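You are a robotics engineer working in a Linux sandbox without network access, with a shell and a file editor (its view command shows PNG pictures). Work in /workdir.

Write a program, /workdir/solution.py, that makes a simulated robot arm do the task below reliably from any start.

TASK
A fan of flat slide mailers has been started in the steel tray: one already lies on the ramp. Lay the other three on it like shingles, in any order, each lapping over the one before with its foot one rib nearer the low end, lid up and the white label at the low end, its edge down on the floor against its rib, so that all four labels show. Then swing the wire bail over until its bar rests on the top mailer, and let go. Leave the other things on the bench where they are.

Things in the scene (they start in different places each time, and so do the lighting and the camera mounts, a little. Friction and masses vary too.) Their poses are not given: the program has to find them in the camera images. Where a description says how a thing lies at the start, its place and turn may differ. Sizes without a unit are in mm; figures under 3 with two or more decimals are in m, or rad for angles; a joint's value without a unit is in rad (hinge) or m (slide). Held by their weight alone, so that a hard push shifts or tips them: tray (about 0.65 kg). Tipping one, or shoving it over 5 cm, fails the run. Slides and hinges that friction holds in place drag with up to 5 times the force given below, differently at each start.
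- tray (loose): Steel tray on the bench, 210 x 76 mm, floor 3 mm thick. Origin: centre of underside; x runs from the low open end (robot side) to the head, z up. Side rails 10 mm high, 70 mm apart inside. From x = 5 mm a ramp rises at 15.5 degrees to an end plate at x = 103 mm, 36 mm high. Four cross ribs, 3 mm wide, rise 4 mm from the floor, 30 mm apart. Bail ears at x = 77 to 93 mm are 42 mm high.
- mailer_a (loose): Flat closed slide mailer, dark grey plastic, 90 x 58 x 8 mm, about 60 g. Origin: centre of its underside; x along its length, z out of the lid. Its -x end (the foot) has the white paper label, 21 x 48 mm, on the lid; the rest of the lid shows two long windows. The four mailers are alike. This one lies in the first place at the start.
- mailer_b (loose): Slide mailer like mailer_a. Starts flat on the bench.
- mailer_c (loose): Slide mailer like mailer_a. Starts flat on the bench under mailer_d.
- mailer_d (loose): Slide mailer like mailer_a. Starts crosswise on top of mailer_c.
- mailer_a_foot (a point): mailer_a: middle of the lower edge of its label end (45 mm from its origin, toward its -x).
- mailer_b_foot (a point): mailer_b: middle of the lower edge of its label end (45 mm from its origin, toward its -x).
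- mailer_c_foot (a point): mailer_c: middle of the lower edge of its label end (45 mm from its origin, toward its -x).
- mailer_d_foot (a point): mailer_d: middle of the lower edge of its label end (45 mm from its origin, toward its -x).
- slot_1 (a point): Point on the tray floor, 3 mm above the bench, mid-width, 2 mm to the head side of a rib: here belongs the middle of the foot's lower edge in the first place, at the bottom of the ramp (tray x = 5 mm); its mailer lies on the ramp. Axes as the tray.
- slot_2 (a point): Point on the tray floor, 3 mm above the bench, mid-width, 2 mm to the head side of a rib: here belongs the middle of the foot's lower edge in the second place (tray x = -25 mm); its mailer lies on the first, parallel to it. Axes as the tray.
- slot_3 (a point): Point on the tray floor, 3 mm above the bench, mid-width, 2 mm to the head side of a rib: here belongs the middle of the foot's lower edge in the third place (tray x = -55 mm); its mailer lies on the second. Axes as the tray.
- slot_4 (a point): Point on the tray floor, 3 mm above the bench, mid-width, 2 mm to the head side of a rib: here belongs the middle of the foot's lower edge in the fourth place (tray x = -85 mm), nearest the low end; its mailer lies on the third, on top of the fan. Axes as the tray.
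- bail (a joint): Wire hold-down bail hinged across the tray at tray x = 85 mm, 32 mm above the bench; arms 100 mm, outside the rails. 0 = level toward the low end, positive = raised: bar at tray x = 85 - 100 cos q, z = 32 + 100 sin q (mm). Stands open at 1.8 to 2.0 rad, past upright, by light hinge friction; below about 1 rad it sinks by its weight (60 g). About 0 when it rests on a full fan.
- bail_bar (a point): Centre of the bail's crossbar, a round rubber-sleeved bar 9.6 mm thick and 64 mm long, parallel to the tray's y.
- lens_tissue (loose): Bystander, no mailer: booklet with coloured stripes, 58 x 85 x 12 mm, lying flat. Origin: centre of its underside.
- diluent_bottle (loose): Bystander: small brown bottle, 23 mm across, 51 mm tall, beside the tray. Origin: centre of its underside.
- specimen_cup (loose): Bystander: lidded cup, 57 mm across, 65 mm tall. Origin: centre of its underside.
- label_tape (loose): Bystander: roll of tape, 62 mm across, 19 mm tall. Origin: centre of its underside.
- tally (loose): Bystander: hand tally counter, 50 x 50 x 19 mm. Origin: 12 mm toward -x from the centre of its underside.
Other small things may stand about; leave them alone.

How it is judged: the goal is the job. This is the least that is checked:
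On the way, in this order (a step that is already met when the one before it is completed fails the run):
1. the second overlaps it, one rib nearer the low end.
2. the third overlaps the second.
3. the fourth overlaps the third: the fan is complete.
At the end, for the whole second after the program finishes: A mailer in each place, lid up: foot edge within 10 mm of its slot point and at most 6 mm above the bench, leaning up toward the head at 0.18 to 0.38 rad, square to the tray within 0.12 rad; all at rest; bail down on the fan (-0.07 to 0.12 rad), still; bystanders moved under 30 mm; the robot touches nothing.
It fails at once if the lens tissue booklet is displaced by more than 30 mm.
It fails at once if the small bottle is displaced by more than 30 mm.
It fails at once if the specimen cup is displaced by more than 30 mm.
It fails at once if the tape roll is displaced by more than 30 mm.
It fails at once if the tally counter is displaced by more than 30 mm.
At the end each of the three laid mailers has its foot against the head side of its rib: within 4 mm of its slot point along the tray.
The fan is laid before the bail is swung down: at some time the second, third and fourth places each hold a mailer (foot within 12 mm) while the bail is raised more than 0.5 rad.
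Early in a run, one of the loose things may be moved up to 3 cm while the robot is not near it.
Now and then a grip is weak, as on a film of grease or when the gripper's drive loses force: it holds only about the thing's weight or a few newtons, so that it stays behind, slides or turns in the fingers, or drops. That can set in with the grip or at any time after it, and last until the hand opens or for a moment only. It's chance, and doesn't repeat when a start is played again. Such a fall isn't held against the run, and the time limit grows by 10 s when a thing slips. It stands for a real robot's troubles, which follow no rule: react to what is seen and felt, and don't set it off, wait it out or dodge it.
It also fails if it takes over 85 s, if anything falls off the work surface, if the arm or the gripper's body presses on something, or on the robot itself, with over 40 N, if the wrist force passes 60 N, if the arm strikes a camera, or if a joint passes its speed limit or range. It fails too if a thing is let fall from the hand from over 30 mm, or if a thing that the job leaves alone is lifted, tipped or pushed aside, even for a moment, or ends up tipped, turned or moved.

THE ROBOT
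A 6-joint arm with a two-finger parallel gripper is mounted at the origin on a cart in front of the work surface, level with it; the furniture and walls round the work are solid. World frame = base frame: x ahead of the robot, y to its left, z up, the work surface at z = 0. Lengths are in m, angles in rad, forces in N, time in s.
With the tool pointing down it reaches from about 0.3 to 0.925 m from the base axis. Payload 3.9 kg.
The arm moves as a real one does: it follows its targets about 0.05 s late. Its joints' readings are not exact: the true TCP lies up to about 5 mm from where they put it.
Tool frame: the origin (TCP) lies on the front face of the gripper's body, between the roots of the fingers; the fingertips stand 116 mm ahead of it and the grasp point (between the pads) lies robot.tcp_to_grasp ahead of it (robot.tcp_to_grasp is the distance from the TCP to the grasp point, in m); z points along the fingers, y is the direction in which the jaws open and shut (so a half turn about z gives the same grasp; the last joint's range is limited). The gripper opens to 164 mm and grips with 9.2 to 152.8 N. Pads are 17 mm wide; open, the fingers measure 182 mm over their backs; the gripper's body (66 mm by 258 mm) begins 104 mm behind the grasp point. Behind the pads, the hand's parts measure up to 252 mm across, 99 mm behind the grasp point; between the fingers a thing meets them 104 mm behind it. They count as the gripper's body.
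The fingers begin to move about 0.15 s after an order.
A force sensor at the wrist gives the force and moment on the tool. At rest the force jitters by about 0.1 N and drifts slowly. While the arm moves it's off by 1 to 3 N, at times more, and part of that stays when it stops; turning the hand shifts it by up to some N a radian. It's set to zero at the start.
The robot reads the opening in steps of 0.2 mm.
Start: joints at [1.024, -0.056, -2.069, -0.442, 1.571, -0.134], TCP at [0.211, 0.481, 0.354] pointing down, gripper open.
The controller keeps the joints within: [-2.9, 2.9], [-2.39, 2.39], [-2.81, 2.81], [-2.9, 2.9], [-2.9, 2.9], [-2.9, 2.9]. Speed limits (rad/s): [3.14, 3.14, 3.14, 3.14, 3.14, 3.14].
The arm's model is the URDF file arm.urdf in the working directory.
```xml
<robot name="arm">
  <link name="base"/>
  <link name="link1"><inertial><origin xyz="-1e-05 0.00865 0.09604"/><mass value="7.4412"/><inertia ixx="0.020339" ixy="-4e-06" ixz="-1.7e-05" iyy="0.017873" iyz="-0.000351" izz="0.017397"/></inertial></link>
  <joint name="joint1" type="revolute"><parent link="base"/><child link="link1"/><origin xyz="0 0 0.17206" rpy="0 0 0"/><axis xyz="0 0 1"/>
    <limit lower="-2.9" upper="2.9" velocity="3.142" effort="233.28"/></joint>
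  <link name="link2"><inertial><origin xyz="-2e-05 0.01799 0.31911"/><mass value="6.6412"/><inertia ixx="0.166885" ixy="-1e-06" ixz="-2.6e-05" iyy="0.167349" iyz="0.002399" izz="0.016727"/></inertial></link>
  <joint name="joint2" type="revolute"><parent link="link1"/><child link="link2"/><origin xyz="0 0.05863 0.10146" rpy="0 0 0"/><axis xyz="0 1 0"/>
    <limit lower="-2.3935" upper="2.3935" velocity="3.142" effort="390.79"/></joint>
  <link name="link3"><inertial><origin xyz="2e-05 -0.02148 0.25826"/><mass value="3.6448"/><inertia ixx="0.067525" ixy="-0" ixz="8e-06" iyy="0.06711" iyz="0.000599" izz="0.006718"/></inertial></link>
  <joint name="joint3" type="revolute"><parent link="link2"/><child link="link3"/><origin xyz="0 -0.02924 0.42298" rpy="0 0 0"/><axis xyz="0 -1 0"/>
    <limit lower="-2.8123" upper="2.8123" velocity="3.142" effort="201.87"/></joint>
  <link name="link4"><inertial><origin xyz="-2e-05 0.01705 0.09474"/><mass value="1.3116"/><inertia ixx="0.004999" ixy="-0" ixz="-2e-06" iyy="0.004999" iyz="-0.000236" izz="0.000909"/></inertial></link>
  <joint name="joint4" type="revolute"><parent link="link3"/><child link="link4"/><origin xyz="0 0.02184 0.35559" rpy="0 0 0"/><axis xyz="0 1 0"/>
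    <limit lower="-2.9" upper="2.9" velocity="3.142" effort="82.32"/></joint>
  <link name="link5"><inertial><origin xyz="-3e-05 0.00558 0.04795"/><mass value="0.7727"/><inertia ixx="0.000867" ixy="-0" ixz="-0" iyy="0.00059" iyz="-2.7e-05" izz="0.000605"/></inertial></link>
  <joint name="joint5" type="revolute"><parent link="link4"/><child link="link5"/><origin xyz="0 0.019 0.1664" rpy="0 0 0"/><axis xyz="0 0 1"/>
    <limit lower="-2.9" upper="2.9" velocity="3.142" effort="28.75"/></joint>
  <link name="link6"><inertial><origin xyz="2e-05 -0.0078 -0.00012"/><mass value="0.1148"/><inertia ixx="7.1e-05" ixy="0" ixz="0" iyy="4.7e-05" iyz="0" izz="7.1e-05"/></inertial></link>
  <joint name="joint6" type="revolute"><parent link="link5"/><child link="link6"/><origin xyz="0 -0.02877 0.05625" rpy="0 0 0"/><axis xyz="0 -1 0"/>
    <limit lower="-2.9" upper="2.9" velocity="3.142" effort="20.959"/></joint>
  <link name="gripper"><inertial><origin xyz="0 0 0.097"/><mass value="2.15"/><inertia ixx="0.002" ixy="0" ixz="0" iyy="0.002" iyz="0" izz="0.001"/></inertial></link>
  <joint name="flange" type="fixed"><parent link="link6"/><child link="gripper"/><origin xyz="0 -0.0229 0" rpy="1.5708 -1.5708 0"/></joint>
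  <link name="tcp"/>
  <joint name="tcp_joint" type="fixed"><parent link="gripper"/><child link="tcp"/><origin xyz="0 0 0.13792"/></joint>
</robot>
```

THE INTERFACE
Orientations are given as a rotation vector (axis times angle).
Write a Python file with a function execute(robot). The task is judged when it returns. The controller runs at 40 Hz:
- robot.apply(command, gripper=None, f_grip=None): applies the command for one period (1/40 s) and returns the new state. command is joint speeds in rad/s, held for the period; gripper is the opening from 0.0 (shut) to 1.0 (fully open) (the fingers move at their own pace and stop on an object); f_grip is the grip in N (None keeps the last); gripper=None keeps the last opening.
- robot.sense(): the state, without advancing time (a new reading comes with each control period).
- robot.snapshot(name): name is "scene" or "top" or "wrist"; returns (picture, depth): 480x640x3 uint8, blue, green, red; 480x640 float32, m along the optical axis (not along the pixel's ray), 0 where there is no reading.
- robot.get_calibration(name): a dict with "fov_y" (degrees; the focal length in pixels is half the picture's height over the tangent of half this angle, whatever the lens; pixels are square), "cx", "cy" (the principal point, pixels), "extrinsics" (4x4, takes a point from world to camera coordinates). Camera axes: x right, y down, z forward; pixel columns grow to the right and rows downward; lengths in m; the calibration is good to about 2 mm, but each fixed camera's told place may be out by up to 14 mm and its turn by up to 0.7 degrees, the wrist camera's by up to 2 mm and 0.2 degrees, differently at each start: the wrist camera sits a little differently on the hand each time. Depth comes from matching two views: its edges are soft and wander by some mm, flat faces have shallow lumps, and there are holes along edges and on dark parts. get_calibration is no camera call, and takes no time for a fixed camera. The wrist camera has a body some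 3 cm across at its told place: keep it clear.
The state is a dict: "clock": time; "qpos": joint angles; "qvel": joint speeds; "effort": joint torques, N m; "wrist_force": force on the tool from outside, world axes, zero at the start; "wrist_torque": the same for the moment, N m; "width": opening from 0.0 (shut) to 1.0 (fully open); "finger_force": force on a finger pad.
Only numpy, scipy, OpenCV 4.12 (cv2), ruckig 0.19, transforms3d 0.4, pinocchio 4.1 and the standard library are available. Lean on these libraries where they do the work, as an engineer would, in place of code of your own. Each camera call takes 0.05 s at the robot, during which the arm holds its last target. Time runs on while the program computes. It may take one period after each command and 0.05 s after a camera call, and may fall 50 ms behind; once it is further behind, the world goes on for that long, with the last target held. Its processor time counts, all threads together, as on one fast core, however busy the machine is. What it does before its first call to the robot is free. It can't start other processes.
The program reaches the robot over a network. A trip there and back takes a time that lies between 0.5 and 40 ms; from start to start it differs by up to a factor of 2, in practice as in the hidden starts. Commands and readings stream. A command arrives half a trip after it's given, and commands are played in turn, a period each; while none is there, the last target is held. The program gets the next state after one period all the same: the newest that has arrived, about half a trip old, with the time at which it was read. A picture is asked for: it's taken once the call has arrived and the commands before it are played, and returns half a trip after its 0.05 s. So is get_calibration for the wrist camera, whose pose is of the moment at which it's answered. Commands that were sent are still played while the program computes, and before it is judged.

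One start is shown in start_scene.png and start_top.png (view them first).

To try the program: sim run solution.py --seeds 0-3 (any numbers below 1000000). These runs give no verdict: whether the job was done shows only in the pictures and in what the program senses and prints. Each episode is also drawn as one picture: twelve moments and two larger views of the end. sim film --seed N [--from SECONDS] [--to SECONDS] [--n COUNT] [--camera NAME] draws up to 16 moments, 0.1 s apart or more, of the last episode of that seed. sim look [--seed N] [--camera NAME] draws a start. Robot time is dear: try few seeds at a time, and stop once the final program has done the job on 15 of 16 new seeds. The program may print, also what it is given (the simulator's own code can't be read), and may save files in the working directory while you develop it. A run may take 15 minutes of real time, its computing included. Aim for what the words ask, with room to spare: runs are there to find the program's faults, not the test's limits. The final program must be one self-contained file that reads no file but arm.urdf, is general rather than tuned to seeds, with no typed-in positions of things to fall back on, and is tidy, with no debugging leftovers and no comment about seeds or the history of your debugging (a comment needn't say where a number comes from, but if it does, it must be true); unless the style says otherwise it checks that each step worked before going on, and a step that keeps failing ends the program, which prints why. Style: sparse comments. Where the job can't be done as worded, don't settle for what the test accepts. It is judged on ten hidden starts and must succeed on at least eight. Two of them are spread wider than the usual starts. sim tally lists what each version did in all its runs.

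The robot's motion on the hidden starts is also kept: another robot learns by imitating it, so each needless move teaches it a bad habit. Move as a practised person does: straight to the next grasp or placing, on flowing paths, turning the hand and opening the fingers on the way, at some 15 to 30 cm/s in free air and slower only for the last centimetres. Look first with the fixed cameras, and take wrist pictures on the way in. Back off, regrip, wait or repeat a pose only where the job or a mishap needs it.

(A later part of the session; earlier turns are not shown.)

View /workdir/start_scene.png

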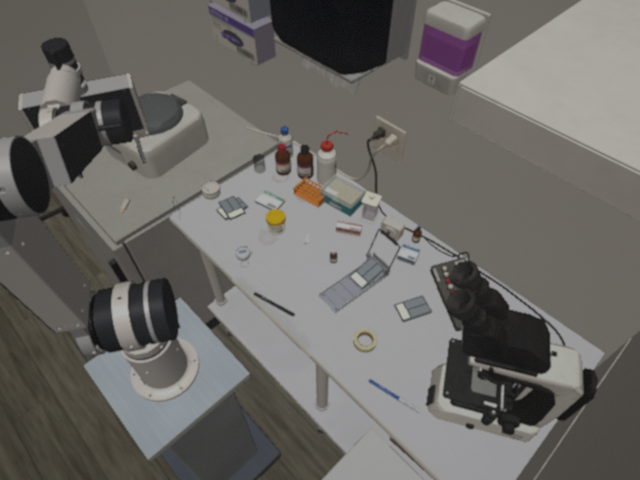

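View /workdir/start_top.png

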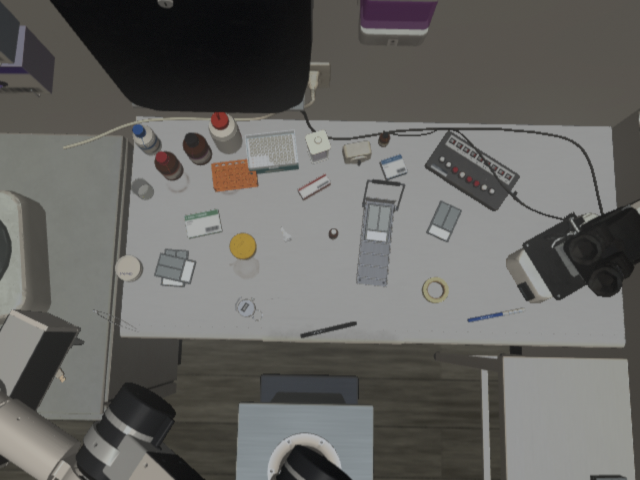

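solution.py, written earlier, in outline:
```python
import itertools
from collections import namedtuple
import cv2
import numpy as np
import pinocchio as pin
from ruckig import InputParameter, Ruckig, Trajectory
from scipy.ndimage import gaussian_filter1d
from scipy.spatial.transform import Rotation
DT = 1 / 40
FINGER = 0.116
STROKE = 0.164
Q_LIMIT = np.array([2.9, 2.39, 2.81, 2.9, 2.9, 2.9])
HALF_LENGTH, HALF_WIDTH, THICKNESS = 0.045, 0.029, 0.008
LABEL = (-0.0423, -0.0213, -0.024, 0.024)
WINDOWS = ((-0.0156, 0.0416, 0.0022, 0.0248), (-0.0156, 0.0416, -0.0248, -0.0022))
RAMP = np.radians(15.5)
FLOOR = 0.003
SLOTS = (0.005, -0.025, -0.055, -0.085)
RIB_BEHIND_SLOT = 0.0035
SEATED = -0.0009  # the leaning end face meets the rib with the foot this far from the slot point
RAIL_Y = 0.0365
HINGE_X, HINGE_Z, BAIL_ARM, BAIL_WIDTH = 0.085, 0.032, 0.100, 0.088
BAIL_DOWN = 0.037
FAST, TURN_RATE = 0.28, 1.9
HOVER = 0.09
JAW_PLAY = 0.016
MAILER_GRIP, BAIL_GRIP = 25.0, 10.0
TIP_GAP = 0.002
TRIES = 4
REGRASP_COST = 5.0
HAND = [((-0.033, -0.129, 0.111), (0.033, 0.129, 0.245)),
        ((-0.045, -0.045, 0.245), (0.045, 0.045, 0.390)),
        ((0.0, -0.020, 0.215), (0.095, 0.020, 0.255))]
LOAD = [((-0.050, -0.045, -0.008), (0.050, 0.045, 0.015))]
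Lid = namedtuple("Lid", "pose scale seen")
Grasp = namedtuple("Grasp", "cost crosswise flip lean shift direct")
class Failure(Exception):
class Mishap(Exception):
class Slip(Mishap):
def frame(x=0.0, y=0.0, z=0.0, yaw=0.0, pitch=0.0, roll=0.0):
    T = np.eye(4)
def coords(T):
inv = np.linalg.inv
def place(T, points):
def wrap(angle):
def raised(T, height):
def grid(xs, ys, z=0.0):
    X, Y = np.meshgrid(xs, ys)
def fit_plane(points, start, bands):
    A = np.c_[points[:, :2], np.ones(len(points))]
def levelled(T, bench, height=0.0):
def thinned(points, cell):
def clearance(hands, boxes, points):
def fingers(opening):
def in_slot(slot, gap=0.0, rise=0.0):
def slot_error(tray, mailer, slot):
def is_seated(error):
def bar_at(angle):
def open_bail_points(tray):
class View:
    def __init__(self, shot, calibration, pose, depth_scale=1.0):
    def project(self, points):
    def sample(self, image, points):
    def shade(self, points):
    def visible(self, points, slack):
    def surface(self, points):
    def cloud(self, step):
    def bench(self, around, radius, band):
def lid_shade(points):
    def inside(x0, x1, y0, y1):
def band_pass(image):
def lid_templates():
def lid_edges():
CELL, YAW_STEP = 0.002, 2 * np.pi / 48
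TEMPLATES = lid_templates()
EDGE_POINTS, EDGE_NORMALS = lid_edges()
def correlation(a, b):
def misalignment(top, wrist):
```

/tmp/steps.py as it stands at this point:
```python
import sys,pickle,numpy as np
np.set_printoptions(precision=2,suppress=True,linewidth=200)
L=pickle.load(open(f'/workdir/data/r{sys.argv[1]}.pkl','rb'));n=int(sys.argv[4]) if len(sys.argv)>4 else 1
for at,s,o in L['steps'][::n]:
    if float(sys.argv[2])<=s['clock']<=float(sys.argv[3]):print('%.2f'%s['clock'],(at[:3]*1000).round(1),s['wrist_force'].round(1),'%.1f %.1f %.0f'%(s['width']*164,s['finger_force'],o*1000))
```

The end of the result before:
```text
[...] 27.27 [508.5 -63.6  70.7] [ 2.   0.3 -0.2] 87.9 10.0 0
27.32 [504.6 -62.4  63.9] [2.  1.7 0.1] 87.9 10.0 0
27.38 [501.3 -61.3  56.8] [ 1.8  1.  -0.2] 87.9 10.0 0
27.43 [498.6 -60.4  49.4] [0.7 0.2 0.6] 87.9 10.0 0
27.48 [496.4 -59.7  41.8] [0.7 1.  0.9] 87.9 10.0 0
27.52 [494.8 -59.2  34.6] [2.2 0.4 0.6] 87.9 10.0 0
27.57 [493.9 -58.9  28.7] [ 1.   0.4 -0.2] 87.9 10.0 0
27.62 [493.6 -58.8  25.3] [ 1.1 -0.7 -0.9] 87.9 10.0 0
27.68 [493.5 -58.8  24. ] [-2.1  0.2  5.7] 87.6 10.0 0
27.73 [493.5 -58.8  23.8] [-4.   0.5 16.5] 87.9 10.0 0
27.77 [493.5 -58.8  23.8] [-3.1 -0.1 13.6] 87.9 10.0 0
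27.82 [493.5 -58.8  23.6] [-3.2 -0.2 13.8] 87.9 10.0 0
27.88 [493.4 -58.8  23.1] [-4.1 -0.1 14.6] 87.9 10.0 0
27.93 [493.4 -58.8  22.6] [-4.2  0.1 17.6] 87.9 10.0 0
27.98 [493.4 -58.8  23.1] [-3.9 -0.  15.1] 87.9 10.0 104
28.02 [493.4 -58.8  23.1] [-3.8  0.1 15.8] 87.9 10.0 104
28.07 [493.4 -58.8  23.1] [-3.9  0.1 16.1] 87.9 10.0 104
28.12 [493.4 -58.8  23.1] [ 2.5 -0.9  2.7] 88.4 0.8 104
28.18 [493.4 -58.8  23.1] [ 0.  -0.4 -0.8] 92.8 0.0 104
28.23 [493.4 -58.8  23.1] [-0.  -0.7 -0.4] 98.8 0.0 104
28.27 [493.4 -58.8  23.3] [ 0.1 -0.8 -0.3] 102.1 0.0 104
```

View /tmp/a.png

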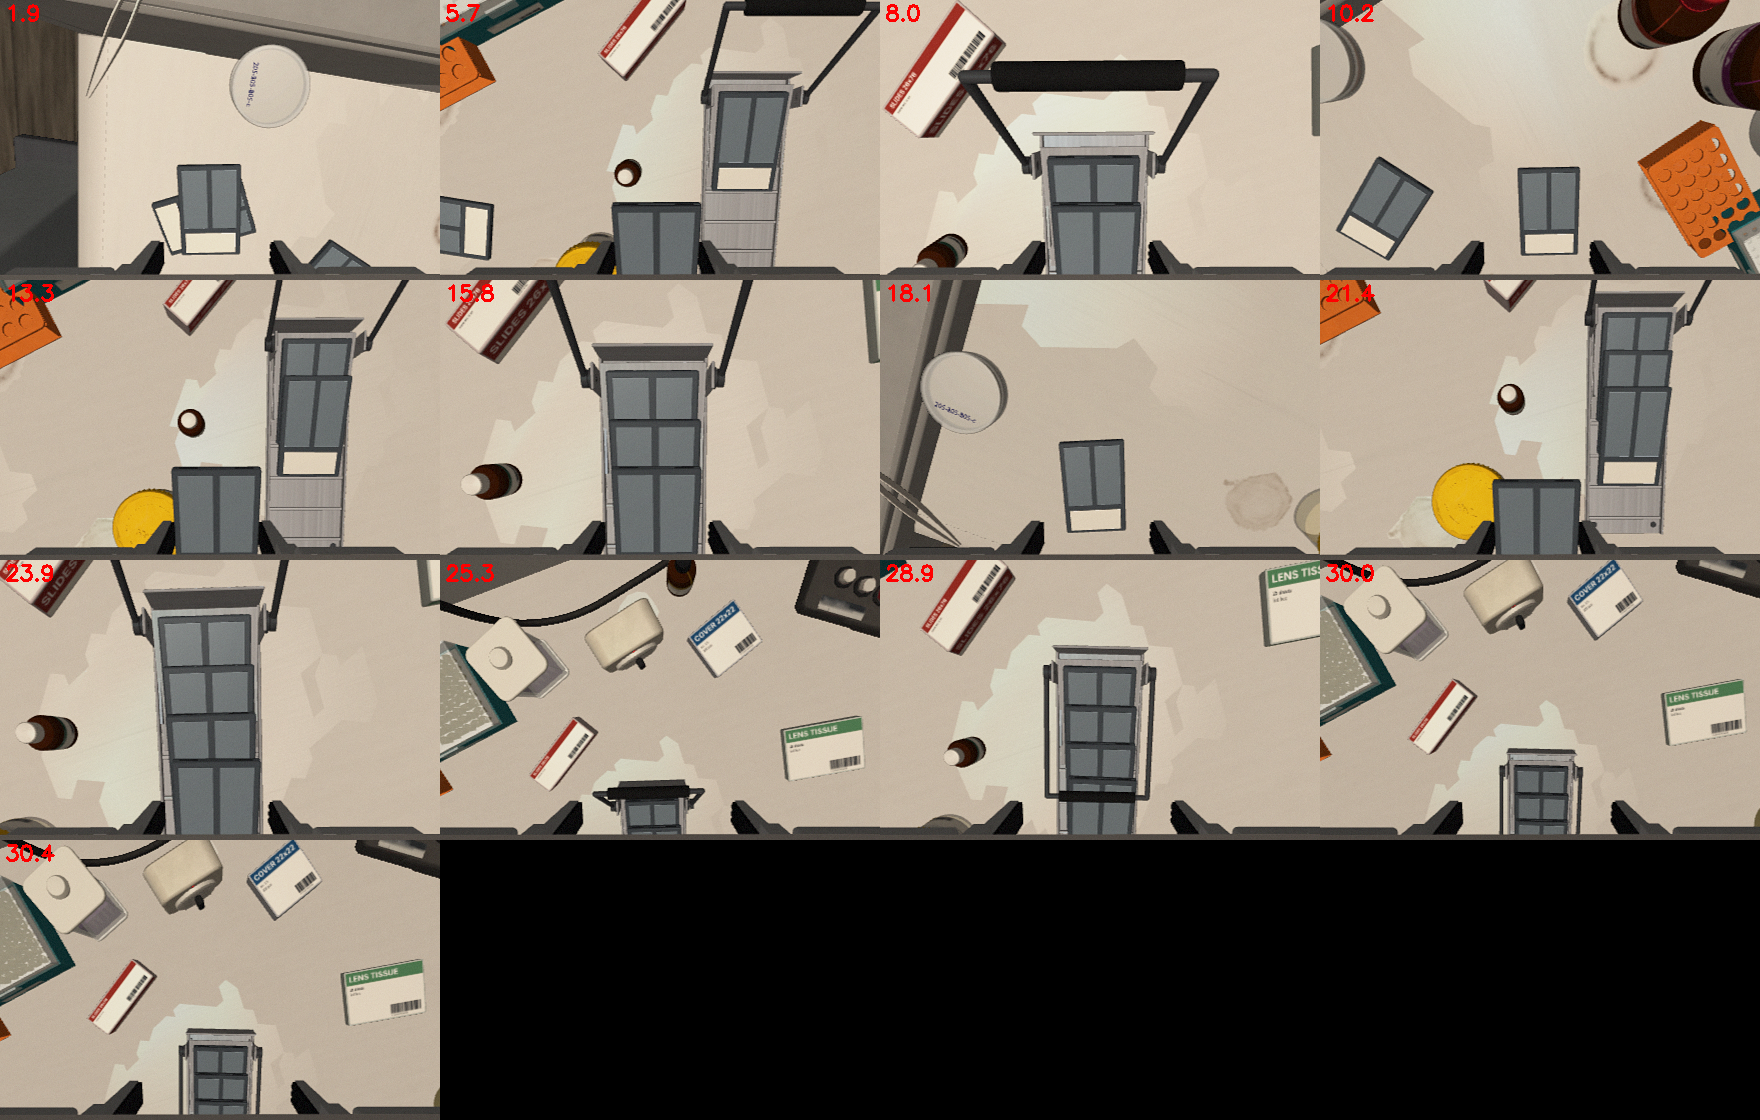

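```bash
cd /workdir; cat > /tmp/t3.py <<'E'
import sys,time,pickle;sys.path.insert(0,'/workdir')
from solution import *
np.set_printoptions(precision=4,suppress=True,linewidth=200)
L=pickle.load(open(f'data/r{sys.argv[1]}.pkl','rb'))
T=np.array([s['clock'] for _,s,_ in L['steps']])
tray=frame(*map(float,sys.argv[2:5]))
for t,shot,cal,pose,k in L['views'][1:]:
    v=View(shot,cal,pose);at,s,_=L['steps'][np.argmin(abs(T-t))]
    if apart(frame(*at),tray)>.2:continue
    b=v.bench(tray[:2,3],.18,.0015)
    c=place(inv(b),v.cloud(3));c=c[abs(c[:,2])<.003];r=np.hypot(*(c[:,:2]).T)
    print(round(t,1),at,'cam z',round(pose[2,3],3),'read-tgt',(forward(s['qpos'])-frame(*at))[:3,3]*1000,'bench',coords(b)[[2,4,5]]*1000,np.array([np.median(c[(r>a)&(r<a+.05),2]) for a in(.03,.08,.13,.18)])*1000)
    for sl in range(4):
        l=fit_lid(v,levelled(tray,b)@in_slot(sl))
        if l: print('     ',sl,'scale',round(l.scale,4),round(l.seen,2),slot_error(levelled(tray,b),l.pose,sl)*1000)
E
python3 /tmp/t3.py 0 .5072 -.0604 0 2>&1 | head -0; sed -i 's/2:5/2:6/' /tmp/t3.py; python3 /tmp/t3.py 0 .5072 -.0604 0 -.2943
```

```text
5.7 [ 0.5085  0.025   0.1015 -0.2882  0.0262 -0.    ] cam z 0.333 read-tgt [ 0.5609 -0.2542  0.7925] bench [-2.7135  8.8315  1.771 ] [ 0.2594 -0.0152 -0.0676 -0.0603]
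      0 scale 0.9895 1.0 [ 0.3144  1.2209 -0.0784  5.588   3.6765 -4.6773]
8.0 [ 0.5311 -0.0673  0.0159 -0.2975  0.0351  0.    ] cam z 0.247 read-tgt [ 0.2942 -0.1297  0.4353] bench [-2.0011  8.7651  2.8468] [ 0.1785  0.0985 -0.0354 -0.0932]
      1 scale 0.9977 0.47 [ 0.1086  0.3118  0.4381 -0.6227  8.0931 -3.2683]
13.3 [ 0.4764  0.0382  0.0936 -0.2942 -0.0871 -0.0008] cam z 0.333 read-tgt [0.4357 0.2244 0.5637] bench [-3.0567  8.5244 -1.0715] [0.3761 0.0751 0.0034 0.0043]
      1 scale 0.992 1.0 [ 1.0762 -0.2627  0.0869 -2.8645  2.3624  3.5977]
15.8 [ 0.4941 -0.0565  0.0125 -0.2955 -0.0881 -0.0031] cam z 0.252 read-tgt [ 0.2573 -0.0684  0.0151] bench [-2.4816  8.3595  1.7326] [ 0.15    0.053  -0.0227 -0.0707]
      2 scale 0.9987 0.54 [ 0.6014 -0.4158  0.4269  3.1712  8.7359 -4.7193]
21.4 [ 0.4563  0.044   0.0948 -0.294  -0.0881 -0.0036] cam z 0.335 read-tgt [0.4098 0.6961 0.4838] bench [-3.0419  8.073  -1.278 ] [ 0.2267  0.0637 -0.0699 -0.0128]
      2 scale 0.9939 0.99 [ 1.3806 -1.3393  0.2018 -3.0076  3.584   0.6868]
23.9 [ 0.4728 -0.0519  0.0148 -0.3209 -0.0888 -0.004 ] cam z 0.255 read-tgt [ 0.4072 -0.0606  0.0499] bench [-2.7243  8.3869  1.8459] [ 0.1787  0.0632 -0.0485 -0.0712]
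      3 scale 0.9987 0.47 [  0.392   -0.7659   0.3693 -23.7449   6.4624   5.3074]
25.3 [ 0.6195 -0.1005  0.1508 -0.3223  0.0072 -0.0037] cam z 0.384 read-tgt [-0.0284  0.6501  0.2259] bench [-1.2324  8.3775  4.0663] [0.172  0.272  0.0358 0.0288]
28.9 [ 0.4933 -0.0587  0.0808 -0.3223  0.0072 -0.0037] cam z 0.314 read-tgt [-0.1298 -0.0429  0.0282] bench [-2.0101  7.678   2.8787] [ 0.2727  0.061  -0.068  -0.0963]
      3 scale 0.9972 0.35 [ -2.9149  -1.3553   0.2447 -74.6703  -2.5144  -1.8742]
30.0 [ 0.5821 -0.088   0.1562 -0.3223  0.0072 -0.0037] cam z 0.39 read-tgt [0.45   0.5261 0.4627] bench [-1.6401  9.6522  3.4363] [ 0.0444  0.1464 -0.0572 -0.0259]
30.4 [ 0.5821 -0.088   0.1562 -0.3223  0.0072 -0.0037] cam z 0.39 read-tgt [ 0.3497 -0.0115  0.4459] bench [-1.7116  8.2204  3.8368] [ 0.0469  0.1377 -0.0144 -0.07  ]
```

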